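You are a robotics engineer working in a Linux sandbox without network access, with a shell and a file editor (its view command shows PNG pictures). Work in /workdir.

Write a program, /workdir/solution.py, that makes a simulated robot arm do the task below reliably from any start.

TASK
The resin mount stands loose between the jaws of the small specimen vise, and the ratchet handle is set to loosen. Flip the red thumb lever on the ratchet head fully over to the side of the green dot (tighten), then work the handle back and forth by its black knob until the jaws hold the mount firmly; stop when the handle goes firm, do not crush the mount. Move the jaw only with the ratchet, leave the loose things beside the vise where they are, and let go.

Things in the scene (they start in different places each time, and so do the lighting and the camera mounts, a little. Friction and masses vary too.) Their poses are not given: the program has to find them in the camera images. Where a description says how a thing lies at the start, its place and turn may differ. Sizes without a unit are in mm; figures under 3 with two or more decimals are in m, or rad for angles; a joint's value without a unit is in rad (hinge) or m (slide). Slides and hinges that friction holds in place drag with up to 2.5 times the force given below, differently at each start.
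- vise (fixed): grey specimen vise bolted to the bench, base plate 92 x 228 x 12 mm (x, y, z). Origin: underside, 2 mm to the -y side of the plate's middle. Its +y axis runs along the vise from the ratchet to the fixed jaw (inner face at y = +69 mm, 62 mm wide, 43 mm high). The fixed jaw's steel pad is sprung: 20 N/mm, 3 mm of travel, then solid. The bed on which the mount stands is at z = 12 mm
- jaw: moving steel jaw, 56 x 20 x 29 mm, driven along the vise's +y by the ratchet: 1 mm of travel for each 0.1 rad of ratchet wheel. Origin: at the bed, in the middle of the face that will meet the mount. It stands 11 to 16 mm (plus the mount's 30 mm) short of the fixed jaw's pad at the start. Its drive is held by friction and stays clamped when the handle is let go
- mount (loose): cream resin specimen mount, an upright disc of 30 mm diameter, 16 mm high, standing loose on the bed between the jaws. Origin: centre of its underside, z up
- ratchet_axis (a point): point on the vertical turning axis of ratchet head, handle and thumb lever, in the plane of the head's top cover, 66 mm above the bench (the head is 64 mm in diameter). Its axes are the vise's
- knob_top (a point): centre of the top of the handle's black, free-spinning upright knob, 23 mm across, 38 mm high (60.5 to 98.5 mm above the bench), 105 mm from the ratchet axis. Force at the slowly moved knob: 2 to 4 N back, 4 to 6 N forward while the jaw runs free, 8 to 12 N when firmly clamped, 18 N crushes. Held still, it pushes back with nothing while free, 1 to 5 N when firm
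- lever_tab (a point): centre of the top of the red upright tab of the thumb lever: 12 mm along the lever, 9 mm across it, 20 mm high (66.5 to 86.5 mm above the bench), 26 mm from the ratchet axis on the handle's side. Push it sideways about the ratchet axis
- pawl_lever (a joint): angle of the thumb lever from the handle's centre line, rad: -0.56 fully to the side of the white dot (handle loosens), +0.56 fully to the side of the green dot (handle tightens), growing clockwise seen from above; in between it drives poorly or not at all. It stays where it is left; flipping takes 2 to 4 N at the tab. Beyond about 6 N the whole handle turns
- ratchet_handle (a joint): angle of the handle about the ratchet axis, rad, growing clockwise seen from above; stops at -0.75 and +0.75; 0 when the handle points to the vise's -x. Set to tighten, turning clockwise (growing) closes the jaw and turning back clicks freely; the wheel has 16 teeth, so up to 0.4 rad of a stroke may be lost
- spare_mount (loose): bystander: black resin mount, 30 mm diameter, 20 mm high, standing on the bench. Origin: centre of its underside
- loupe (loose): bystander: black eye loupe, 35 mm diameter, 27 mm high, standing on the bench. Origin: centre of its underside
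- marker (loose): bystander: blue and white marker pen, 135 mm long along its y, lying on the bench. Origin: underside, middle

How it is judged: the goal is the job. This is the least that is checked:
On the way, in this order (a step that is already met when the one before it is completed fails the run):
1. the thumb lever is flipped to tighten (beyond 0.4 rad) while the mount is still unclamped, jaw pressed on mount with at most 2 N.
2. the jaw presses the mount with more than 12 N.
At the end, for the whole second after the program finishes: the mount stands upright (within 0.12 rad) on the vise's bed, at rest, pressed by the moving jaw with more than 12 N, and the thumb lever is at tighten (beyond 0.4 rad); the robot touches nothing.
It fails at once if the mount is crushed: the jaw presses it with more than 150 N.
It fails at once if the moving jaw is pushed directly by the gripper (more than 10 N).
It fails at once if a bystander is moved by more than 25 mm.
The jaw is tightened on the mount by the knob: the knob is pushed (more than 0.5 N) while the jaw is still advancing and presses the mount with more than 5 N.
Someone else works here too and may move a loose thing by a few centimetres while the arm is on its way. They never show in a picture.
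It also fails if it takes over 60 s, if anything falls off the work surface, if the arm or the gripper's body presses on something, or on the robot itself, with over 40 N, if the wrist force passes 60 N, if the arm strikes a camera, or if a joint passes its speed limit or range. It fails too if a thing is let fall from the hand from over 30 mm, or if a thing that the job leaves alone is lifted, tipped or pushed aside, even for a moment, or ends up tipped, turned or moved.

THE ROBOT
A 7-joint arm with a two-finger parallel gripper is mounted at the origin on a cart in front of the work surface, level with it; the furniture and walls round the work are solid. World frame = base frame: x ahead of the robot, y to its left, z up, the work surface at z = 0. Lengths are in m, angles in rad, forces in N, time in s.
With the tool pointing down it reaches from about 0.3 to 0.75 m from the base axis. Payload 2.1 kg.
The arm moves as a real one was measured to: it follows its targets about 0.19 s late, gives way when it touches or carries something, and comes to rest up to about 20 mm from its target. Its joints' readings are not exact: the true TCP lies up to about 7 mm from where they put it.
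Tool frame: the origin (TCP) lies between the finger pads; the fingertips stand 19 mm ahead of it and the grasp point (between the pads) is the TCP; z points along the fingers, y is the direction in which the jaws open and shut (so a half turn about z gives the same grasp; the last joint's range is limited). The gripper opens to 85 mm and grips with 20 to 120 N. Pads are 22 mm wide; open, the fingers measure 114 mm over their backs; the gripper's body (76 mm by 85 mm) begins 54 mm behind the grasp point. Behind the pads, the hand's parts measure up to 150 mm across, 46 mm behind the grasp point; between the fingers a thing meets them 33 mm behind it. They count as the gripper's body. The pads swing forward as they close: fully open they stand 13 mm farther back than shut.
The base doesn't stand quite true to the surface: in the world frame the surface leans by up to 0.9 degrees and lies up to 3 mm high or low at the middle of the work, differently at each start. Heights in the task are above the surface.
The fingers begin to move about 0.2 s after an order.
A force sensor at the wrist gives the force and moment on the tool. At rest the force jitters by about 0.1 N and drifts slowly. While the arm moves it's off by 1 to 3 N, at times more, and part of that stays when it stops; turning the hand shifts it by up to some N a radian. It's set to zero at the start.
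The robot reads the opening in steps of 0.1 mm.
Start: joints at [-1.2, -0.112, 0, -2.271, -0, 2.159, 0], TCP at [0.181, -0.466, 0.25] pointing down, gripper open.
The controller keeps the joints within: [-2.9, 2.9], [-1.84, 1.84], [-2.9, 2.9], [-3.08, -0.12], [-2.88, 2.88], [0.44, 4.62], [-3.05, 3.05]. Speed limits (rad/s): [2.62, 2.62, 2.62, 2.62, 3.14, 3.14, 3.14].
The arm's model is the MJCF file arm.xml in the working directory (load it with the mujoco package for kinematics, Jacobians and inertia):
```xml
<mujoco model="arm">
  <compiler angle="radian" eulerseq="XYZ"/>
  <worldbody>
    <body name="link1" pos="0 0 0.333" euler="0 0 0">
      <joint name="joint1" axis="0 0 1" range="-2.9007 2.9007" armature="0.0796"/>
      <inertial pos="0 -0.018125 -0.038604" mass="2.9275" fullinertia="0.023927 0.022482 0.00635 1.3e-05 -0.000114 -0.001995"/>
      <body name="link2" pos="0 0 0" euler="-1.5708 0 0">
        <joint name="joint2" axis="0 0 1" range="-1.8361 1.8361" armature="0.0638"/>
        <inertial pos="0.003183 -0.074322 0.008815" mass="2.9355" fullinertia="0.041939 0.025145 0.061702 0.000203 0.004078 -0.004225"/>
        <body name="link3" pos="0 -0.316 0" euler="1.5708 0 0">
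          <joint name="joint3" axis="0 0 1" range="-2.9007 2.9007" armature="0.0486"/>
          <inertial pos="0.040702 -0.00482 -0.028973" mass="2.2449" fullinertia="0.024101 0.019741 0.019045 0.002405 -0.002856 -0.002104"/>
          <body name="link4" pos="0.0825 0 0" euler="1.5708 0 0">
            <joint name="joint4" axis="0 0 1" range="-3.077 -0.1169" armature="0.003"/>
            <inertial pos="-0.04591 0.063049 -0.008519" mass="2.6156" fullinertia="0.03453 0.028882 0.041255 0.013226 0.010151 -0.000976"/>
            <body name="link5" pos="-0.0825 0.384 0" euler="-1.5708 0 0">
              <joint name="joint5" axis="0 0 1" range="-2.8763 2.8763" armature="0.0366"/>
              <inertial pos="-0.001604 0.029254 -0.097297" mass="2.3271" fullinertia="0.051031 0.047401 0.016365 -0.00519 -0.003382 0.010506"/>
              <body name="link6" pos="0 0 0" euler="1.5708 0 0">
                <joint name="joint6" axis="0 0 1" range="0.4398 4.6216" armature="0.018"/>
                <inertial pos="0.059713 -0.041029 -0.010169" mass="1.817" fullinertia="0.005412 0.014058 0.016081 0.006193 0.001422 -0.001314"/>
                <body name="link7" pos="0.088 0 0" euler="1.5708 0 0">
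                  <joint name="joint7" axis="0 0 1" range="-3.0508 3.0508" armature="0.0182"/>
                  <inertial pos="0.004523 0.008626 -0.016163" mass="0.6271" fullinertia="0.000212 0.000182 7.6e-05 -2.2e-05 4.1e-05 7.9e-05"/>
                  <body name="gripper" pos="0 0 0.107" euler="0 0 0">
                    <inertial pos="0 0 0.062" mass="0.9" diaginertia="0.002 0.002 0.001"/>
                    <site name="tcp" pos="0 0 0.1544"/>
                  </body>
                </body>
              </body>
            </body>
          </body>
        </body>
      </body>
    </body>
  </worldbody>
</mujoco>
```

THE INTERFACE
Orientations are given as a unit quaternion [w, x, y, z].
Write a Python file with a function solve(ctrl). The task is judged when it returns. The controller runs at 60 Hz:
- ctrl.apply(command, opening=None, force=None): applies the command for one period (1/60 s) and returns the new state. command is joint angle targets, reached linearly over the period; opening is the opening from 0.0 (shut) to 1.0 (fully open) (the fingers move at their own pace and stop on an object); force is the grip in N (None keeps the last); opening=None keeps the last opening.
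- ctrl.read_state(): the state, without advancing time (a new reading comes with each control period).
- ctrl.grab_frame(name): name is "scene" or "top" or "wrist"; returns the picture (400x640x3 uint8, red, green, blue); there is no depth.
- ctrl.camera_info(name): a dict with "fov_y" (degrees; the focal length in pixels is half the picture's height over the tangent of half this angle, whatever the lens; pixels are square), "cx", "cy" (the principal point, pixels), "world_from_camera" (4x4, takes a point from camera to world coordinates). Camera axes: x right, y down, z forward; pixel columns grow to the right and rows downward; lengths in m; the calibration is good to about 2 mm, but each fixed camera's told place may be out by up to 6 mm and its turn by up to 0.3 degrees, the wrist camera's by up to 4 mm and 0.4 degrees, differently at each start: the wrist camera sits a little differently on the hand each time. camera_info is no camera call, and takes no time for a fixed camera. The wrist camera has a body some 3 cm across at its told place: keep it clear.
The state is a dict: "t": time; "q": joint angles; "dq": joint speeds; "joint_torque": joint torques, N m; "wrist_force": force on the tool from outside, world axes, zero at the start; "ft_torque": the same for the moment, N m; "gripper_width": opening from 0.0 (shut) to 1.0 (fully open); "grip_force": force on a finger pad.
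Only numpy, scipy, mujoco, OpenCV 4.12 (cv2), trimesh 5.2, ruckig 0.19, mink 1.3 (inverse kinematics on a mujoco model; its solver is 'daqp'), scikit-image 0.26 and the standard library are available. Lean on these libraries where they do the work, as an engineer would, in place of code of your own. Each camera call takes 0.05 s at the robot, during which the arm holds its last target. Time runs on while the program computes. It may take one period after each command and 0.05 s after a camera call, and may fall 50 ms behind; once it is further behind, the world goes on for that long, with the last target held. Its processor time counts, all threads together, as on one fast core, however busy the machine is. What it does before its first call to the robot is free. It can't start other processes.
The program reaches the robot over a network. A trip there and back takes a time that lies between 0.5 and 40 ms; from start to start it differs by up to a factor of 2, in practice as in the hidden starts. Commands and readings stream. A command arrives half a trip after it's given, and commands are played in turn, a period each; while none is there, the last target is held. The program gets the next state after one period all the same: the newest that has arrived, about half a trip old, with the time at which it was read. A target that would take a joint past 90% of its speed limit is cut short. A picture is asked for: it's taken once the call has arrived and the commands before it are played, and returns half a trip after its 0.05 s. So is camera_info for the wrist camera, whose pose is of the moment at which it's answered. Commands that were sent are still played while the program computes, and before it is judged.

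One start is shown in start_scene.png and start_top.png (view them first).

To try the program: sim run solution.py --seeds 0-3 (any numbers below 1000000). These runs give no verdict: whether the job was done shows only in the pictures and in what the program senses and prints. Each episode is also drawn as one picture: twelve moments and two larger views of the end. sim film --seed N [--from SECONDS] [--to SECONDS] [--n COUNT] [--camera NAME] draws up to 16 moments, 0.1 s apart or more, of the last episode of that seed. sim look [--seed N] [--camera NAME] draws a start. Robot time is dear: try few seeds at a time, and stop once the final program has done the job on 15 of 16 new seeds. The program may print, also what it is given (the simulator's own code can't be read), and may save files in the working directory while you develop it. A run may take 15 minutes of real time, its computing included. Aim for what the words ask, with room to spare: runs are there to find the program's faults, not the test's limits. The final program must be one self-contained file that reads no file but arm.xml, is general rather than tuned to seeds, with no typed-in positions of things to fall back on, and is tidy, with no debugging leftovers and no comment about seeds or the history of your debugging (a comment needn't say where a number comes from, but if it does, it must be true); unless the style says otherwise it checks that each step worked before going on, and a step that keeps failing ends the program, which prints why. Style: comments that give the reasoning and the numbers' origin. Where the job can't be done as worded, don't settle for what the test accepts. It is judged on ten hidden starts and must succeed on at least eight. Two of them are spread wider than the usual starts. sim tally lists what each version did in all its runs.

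View /workdir/start_scene.png

View /workdir/start_top.png

```bash
cd /workdir; ls -la; sim --help; sim run --help; sim look --help; sim film --help; nproc
```

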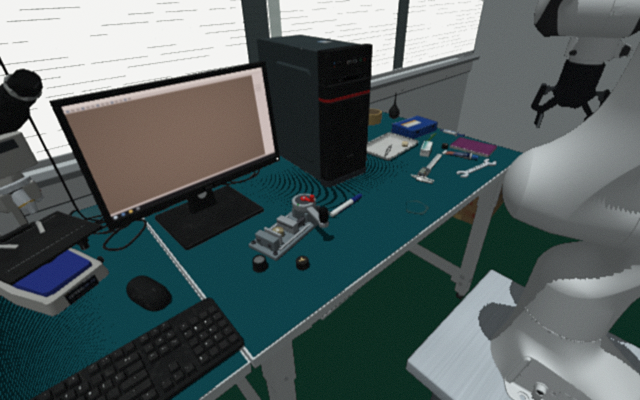

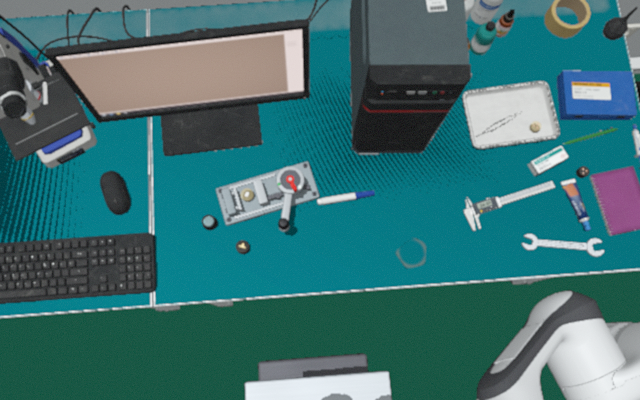

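```text
total 832
drwxr-xr-x  3 agent agent   4096 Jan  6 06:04 .
drwxr-xr-x 23 root  root    4096 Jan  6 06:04 ..
-rw-r--r--  1 agent agent   2521 Jan  1  1970 arm.xml
drwxr-xr-x  2 agent agent   4096 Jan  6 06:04 pics
-rw-r--r--  1 agent agent 407273 Jan  1  1970 start_scene.png
-rw-r--r--  1 agent agent 425456 Jan  1  1970 start_top.png
usage: sim [-h] {run,look,film,tally} ...

positional arguments:
  {run,look,film,tally}

options:
  -h, --help            show this help message and exit
usage: sim run [-h] [--seeds SEEDS] [--film] program

positional arguments:
  program

options:
  -h, --help     show this help message and exit
  --seeds SEEDS
  --film
usage: sim look [-h] [--seed SEED] [--camera CAMERA]

options:
  -h, --help       show this help message and exit
  --seed SEED
  --camera CAMERA
usage: sim film [-h] [--seed SEED] [--from START] [--to STOP] [--n N]
                [--camera CAMERA]

options:
  -h, --help       show this help message and exit
  --seed SEED
  --from START
  --to STOP
  --n N
  --camera CAMERA
4
```

```bash
cd /workdir; for s in 0 1 2 3 4 5; do sim look --seed $s --camera top; done; sim look --seed 0 --camera wrist; sim look --seed 0; ls pics; sim tally
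```

```text
picture: /workdir/pics/look_1.png
picture: /workdir/pics/look_2.png
picture: /workdir/pics/look_3.png
picture: /workdir/pics/look_4.png
picture: /workdir/pics/look_5.png
picture: /workdir/pics/look_6.png
picture: /workdir/pics/look_7.png
picture: /workdir/pics/look_8.png
look_1.png
look_2.png
look_3.png
look_4.png
look_5.png
look_6.png
look_7.png
look_8.png
no runs yet
```

```bash
cd /workdir; python -c "
import cv2,numpy as np
I=[cv2.imread(f'pics/look_{i}.png') for i in range(1,9)]
print([i.shape for i in I])
I=[cv2.resize(i,(640,400)) for i in I]
cv2.imwrite('/tmp/m.png',np.vstack([np.hstack(I[i:i+2]) for i in range(0,8,2)]))
"
```

View /tmp/m.png

```text
[(400, 640, 3), (400, 640, 3), (400, 640, 3), (400, 640, 3), (400, 640, 3), (400, 640, 3), (400, 640, 3), (400, 640, 3)]
```

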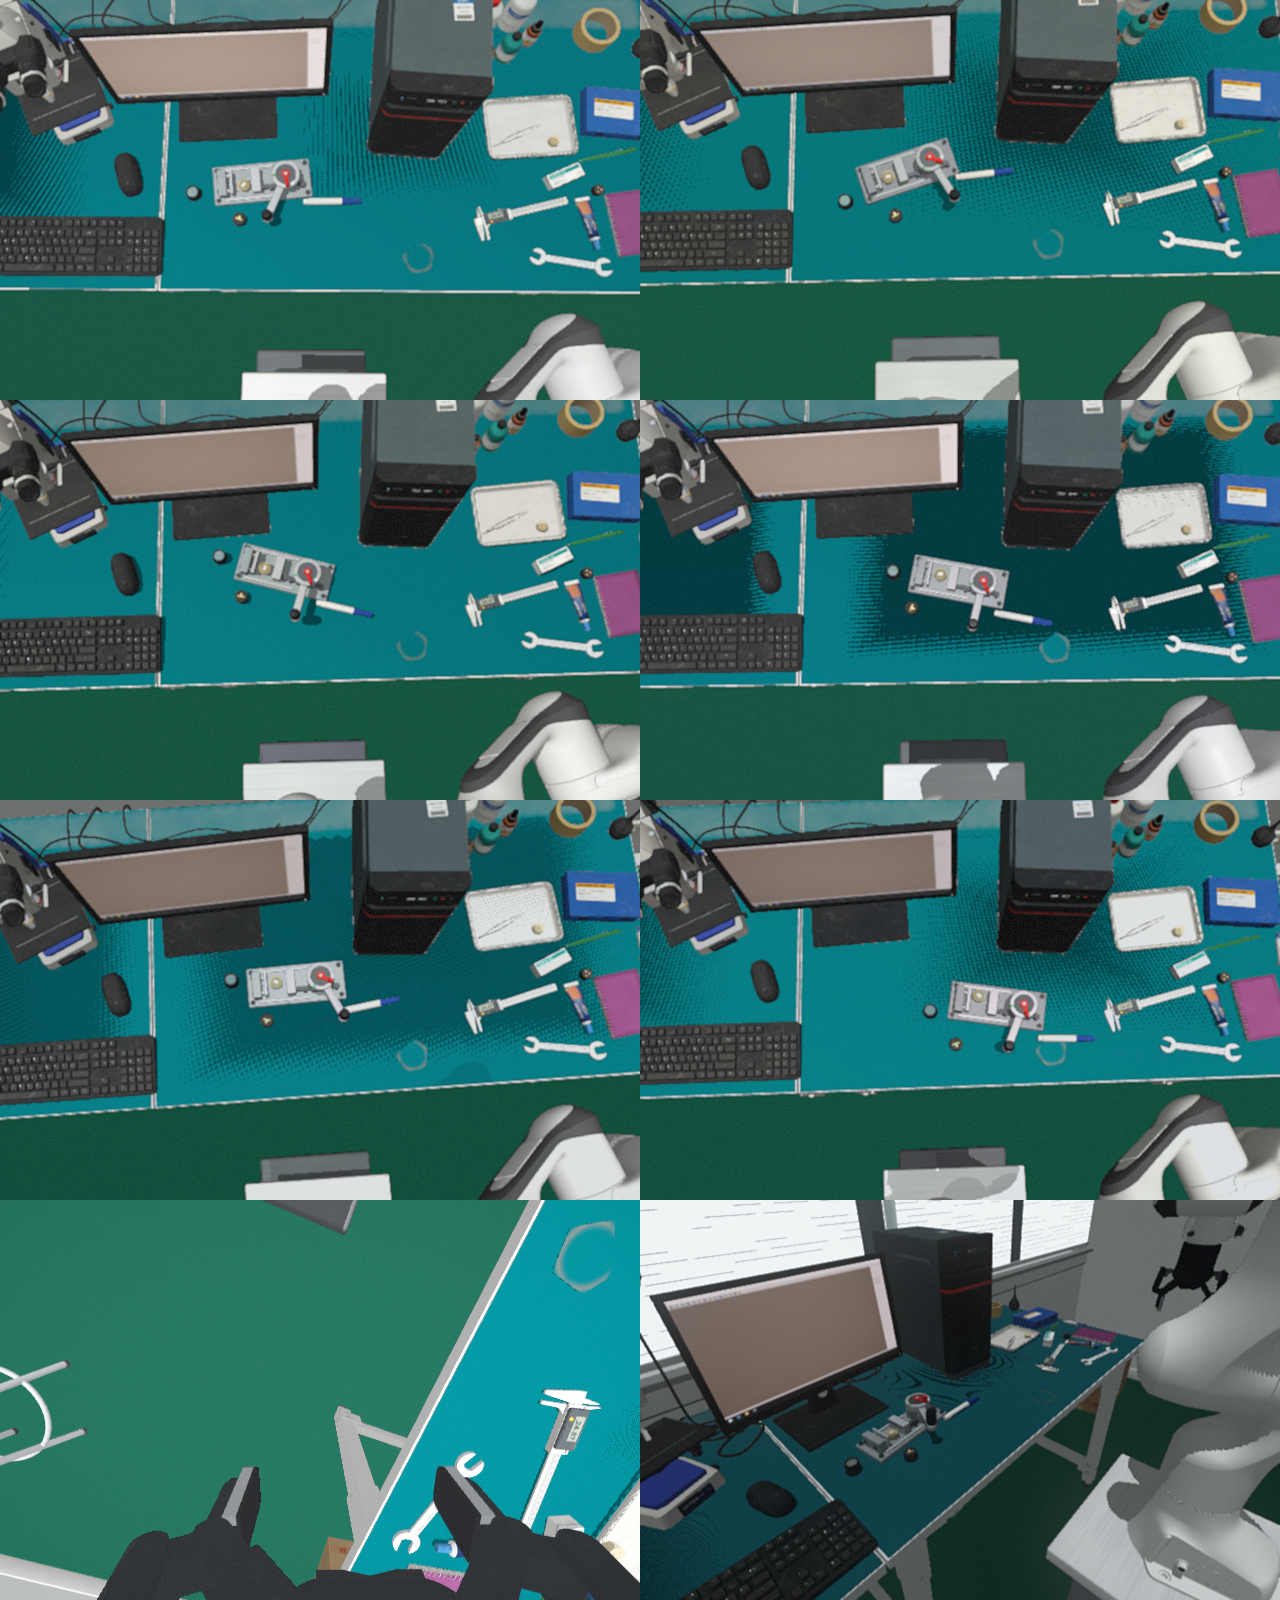

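```bash
cd /workdir; mkdir -p dev; cat > dev/p0.py <<'E'
import numpy as np, mujoco, pickle
def solve(ctrl):
    np.set_printoptions(precision=4,suppress=True)
    s=ctrl.read_state(); print(s)
    m=mujoco.MjModel.from_xml_path('arm.xml'); d=mujoco.MjData(m)
    d.qpos[:]=s['q']; mujoco.mj_kinematics(m,d)
    T=np.eye(4);T[:3,:3]=d.site_xmat[0].reshape(3,3);T[:3,3]=d.site_xpos[0]
    print(T)
    out={}
    for c in ['scene','top','wrist']:
        i=ctrl.camera_info(c); print(c,i); out[c]=(i,ctrl.grab_frame(c))
    print(np.linalg.inv(T)@np.array(i['world_from_camera']))
    pickle.dump(out,open('dev/p0.pkl','wb'))
E
sim run dev/p0.py --seeds 0; ls dev
```

```text
seed 0: ran (1.52 s)
  peaks (forces smoothed over 0.04 s; joint_speed as a share of its limit): {'wrist_N': 0.04, 'joint_speed': 0.0}
  printed:
    {'t': 0.0, 'q': array([-1.2   , -0.1086,  0.    , -2.2708, -0.    ,  2.159 ,  0.    ]), 'dq': array([-0.0026, -0.0013, -0.0023,  0.0001,  0.0014,  0.004 , -0.0004]), 'joint_torque': array([ -0.1437, -27.08  ,  -0.1596,  23.1749,   0.6561,   2.5087,
             0.0914]), 'wrist_force': array([0., 0., 0.]), 'ft_torque': array([-0.0023, -0.0015, -0.0034]), 'grip_force': 0.0, 'gripper_width': 1.0000585480093676}
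    [[ 0.3623 -0.932  -0.0011  0.1811]
     [-0.932  -0.3623  0.0029 -0.4658]
     [-0.0031 -0.     -1.      0.2488]
     [ 0.      0.      0.      1.    ]]
    scene {'fov_y': 61.64365930361971, 'cx': 324.4157426349532, 'cy': 193.7128478822213, 'world_from_camera': array([[-0.7298, -0.3564,  0.5834,  0.0075],
           [-0.6831,  0.4154, -0.6007,  0.4869],
           [-0.0283, -0.8369, -0.5467,  0.5402],
           [ 0.    ,  0.    ,  0.    ,  1.    ]])}
    top {'fov_y': 37.190345021050945, 'cx': 306.2268311431204, 'cy': 201.7811190546839, 'world_from_camera': array([[ 0.0026, -0.981 ,  0.1941,  0.2705],
           [-1.    , -0.0014,  0.0063,  0.01  ],
           [-0.0059, -0.1942, -0.981 ,  1.3781],
           [ 0.    ,  0.    ,  0.    ,  1.    ]])}
    wrist {'fov_y': 66.50611525979181, 'cx': 316.5274729892719, 'cy': 201.26546427213827, 'world_from_camera': array([[ 0.9322,  0.3426,  0.1165,  0.1386],
           [ 0.3619, -0.883 , -0.2988, -0.3936],
           [ 0.0005,  0.3207, -0.9472,  0.3723],
           [ 0.    ,  0.    ,  0.    ,  1.    ]])}
    [[ 0.0005  0.9462  0.3236 -0.083 ]
     [-1.      0.0006 -0.0003  0.0135]
     [-0.0005 -0.3236  0.9462 -0.1232]
     [ 0.      0.      0.      1.    ]]
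1 run
p0.pkl
p0.py
```

```bash
cd /workdir; python -c "
import cv2,numpy as np
C=[]
for i,(x,y) in zip(range(1,7),[(270,185),(275,180),(290,180),(325,185),(305,190),(360,210)]):
    I=cv2.imread(f'pics/look_{i}.png')
    C.append(cv2.resize(I[y-50:y+50,x-70:x+70],None,fx=4,fy=4,interpolation=cv2.INTER_CUBIC))
    h=cv2.cvtColor(I,cv2.COLOR_BGR2HSV).astype(int)
    b,g,r=[I[...,k].astype(int) for k in range(3)]
    m=((r>1.8*np.maximum(g,b))&(r>90)).astype(np.uint8)
    n,l,st,c=cv2.connectedComponentsWithStats(m)
    print([(tuple(c[k].round().astype(int).tolist()),int(st[k,4]),I[l==k].mean(0).round().tolist()) for k in range(1,n) if st[k,4]>5])
cv2.imwrite('/tmp/m.png',np.vstack([np.hstack(C[i:i+3]) for i in (0,3)]))
"
```

View /tmp/m.png

```text
[((496, 2), 39, [48.0, 48.0, 165.0]), ((462, 102), 6, [44.0, 44.0, 116.0]), ((413, 116), 104, [37.0, 36.0, 102.0]), ((449, 119), 9, [37.0, 37.0, 97.0]), ((463, 120), 7, [34.0, 34.0, 99.0]), ((286, 177), 73, [70.0, 73.0, 203.0])]
[((384, 102), 11, [28.0, 26.0, 94.0]), ((402, 103), 20, [29.0, 31.0, 97.0]), ((420, 104), 17, [33.0, 33.0, 97.0]), ((293, 158), 84, [64.0, 70.0, 202.0])]
[((518, 22), 6, [40.0, 61.0, 116.0]), ((373, 104), 7, [30.0, 30.0, 95.0]), ((308, 175), 70, [64.0, 67.0, 193.0])]
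[((452, 95), 7, [42.0, 42.0, 101.0]), ((383, 108), 17, [33.0, 32.0, 97.0]), ((403, 109), 19, [34.0, 33.0, 97.0]), ((422, 110), 22, [37.0, 36.0, 96.0]), ((345, 184), 70, [70.0, 72.0, 197.0])]
[((324, 177), 80, [69.0, 73.0, 199.0])]
[((475, 0), 8, [24.0, 22.0, 92.0]), ((54, 86), 6, [66.0, 66.0, 127.0]), ((385, 208), 77, [71.0, 74.0, 199.0])]
```

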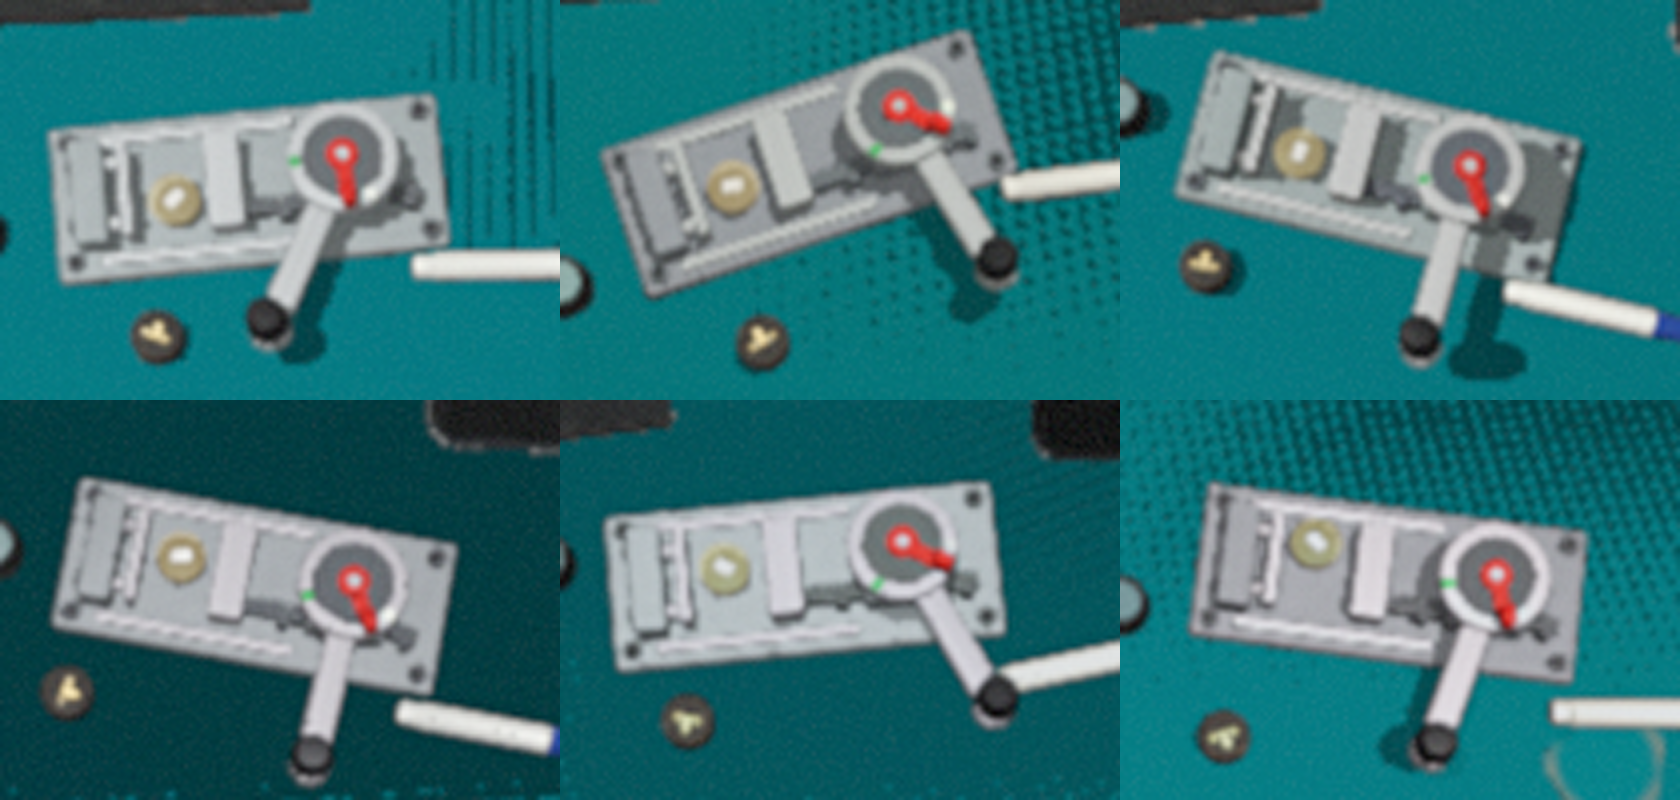

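```bash
cd /workdir; cat > dev/p1.py <<'E'
import numpy as np, mujoco, pickle, cv2, time
from scipy.spatial.transform import Rotation as Rot
m=mujoco.MjModel.from_xml_path('arm.xml'); d=mujoco.MjData(m)
def fk(q):
    d.qpos[:]=q; mujoco.mj_kinematics(m,d); return d.site_xpos[0].copy(), d.site_xmat[0].reshape(3,3).copy()
def down(y): return Rot.from_euler('z',y).as_matrix()@np.diag([1,-1,-1.])
def ik(q,p,R):
    q=q.copy()
    for _ in range(3):
        pp,RR=fk(q); mujoco.mj_comPos(m,d); J=np.zeros((6,7)); mujoco.mj_jacSite(m,d,J[:3],J[3:],0)
        e=np.r_[p-pp,Rot.from_matrix(R@RR.T).as_rotvec()]
        k=[0,1,3,4,5,6]
        q[k]+=np.linalg.solve(J[:,k],e)
    return q
def solve(ctrl):
    np.set_printoptions(precision=4,suppress=True)
    log=[];pics=[]
    def pic(c):
        im=ctrl.grab_frame(c); i=ctrl.camera_info(c); pics.append((c,im,i,ctrl.read_state())); return im,i
    im,i=pic('top'); pic('scene')
    r,g,b=[im[...,k].astype(int) for k in range(3)]
    mk=((r>1.8*np.maximum(g,b))&(r>140)).astype(np.uint8); mk[:120]=0; mk[:,450:]=0
    v,u=np.nonzero(mk); f=200/np.tan(np.radians(i['fov_y']/2)); T=np.array(i['world_from_camera'])
    ray=T[:3,:3]@[(np.median(u)-i['cx'])/f,(np.median(v)-i['cy'])/f,1]; A=T[:3,3]+ray*(0.07-T[2,3])/ray[2]; print(A)
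    S=dict(q=np.array(ctrl.read_state()['q']))
    def step(q,o=None):
        s=ctrl.apply(q,opening=o); S['q']=q; log.append((q.copy(),s))
    def hold(t,o=None):
        for _ in range(int(t*60)): step(S['q'],o)
        print('err',(fk(log[-1][1]['q'])[0]-fk(S['q'])[0])*1e3,log[-1][1]['q']-S['q'],log[-1][1]['wrist_force'])
    def line(p,y,t):
        p0,R0=fk(S['q']); y0=np.arctan2(R0[1,0],R0[0,0]); n=int(t*60)
        for k in range(1,n+1):
            s=k/n; s=s**3*(10-15*s+6*s*s); step(ik(S['q'],p0+(p-p0)*s,down(y0+(y-y0)*s)))
    q0=S['q'].copy(); q1=q0.copy(); q1[0]=0
    q1=ik(ik(q1,np.array([A[0]-.05,A[1],.25]),down(0)),np.array([A[0]-.05,A[1],.25]),down(0))
    for k in range(1,151):
        s=k/150; s=s**3*(10-15*s+6*s*s); step(q0+(q1-q0)*s)
    hold(.8); pic('wrist')
    line(np.array([A[0]-.03,A[1],.17]),0,1); hold(.8); pic('wrist'); pic('scene')
    line(np.array([A[0]-.03,A[1]+.06,.17]),0,2); hold(.8); pic('wrist')
    line(np.array([A[0]-.03,A[1]-.06,.17]),0,3); hold(1.2,0); pic('wrist')
    line(np.array([A[0]+.0,A[1],.14]),0,1.5); hold(.8); pic('wrist');pic('scene');pic('top')
    line(np.array([A[0]-.06,A[1],.14]),0,2); hold(1.2,.5); pic('wrist')
    pickle.dump((log,pics),open('dev/p1_%d.pkl'%int(A[1]*1e3),'wb'))
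E
sim run dev/p1.py --seeds 0-1; ls dev
```

```text
seed 0: ran (19.75 s)
  peaks (forces smoothed over 0.04 s; joint_speed as a share of its limit): {'wrist_N': 1.01, 'joint_speed': 0.38}
  printed:
    [0.5888 0.0643 0.07  ]
    err [-4.3406 -1.1405 -4.409 ] [-0.0105 -0.0116  0.0094 -0.0276  0.      0.0215 -0.0135] [-2.3288 -1.1456 -0.146 ]
    err [-5.9759 -0.3696 -4.9684] [-0.0063  0.0004  0.0066 -0.0102  0.     -0.0045 -0.0093] [-2.5674 -1.025  -0.1174]
    err [-6.0642 -3.4591 -2.7443] [-0.0105 -0.0107  0.0066 -0.022   0.      0.0064 -0.0231] [-2.3623 -0.9311  0.0285]
    err [ 3.622   3.6966 -5.782 ] [ 0.0125  0.0255 -0.0057  0.0218  0.     -0.0083  0.0265] [-2.4329 -0.8414  0.0658]
    err [-7.5057 -4.2559 -2.239 ] [-0.0011 -0.0097 -0.0045 -0.018   0.     -0.005  -0.0239] [-2.5476 -1.1585  0.0187]
    err [ 3.6972 -3.7564 -7.1186] [-0.003   0.032  -0.0045  0.0285  0.     -0.0176 -0.0251] [-2.3695 -1.0368  0.061 ]
seed 1: ran (19.67 s)
  peaks (forces smoothed over 0.04 s; joint_speed as a share of its limit): {'wrist_N': 0.97, 'joint_speed': 0.36}
  printed:
    [0.5957 0.0298 0.07  ]
    err [-3.9939 -0.5942 -4.5271] [-0.0098 -0.0115  0.0091 -0.0284  0.      0.0243 -0.0116] [0.5974 1.8849 0.0238]
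    err [-6.0214 -0.2313 -4.7767] [-0.0079 -0.0005  0.0077 -0.0112  0.     -0.0036 -0.0097] [0.3846 1.7146 0.1244]
    err [-6.7157 -2.9695 -2.6359] [-0.0114 -0.0108  0.0077 -0.0213 -0.      0.0033 -0.0229] [ 0.5924  1.7504 -0.0173]
    err [-0.6287  3.7119 -2.6298] [ 0.0124  0.0059 -0.0057  0.0024  0.     -0.0036  0.0265] [0.6708 1.7096 0.0275]
    err [-7.7964 -3.7707 -2.2377] [-0.0011 -0.0097 -0.0044 -0.0181  0.     -0.0052 -0.0238] [0.5464 1.7632 0.0433]
    err [ 3.4974 -3.9827 -7.1184] [-0.0031  0.032  -0.0044  0.0288  0.     -0.0177 -0.0251] [0.7669 1.7896 0.233 ]
seed 0 drawn, picture: /workdir/pics/film_3_0.png
seed 1 drawn, picture: /workdir/pics/film_3_1.png
2 run
p0.pkl
p0.py
p1.py
p1_29.pkl
p1_64.pkl
```

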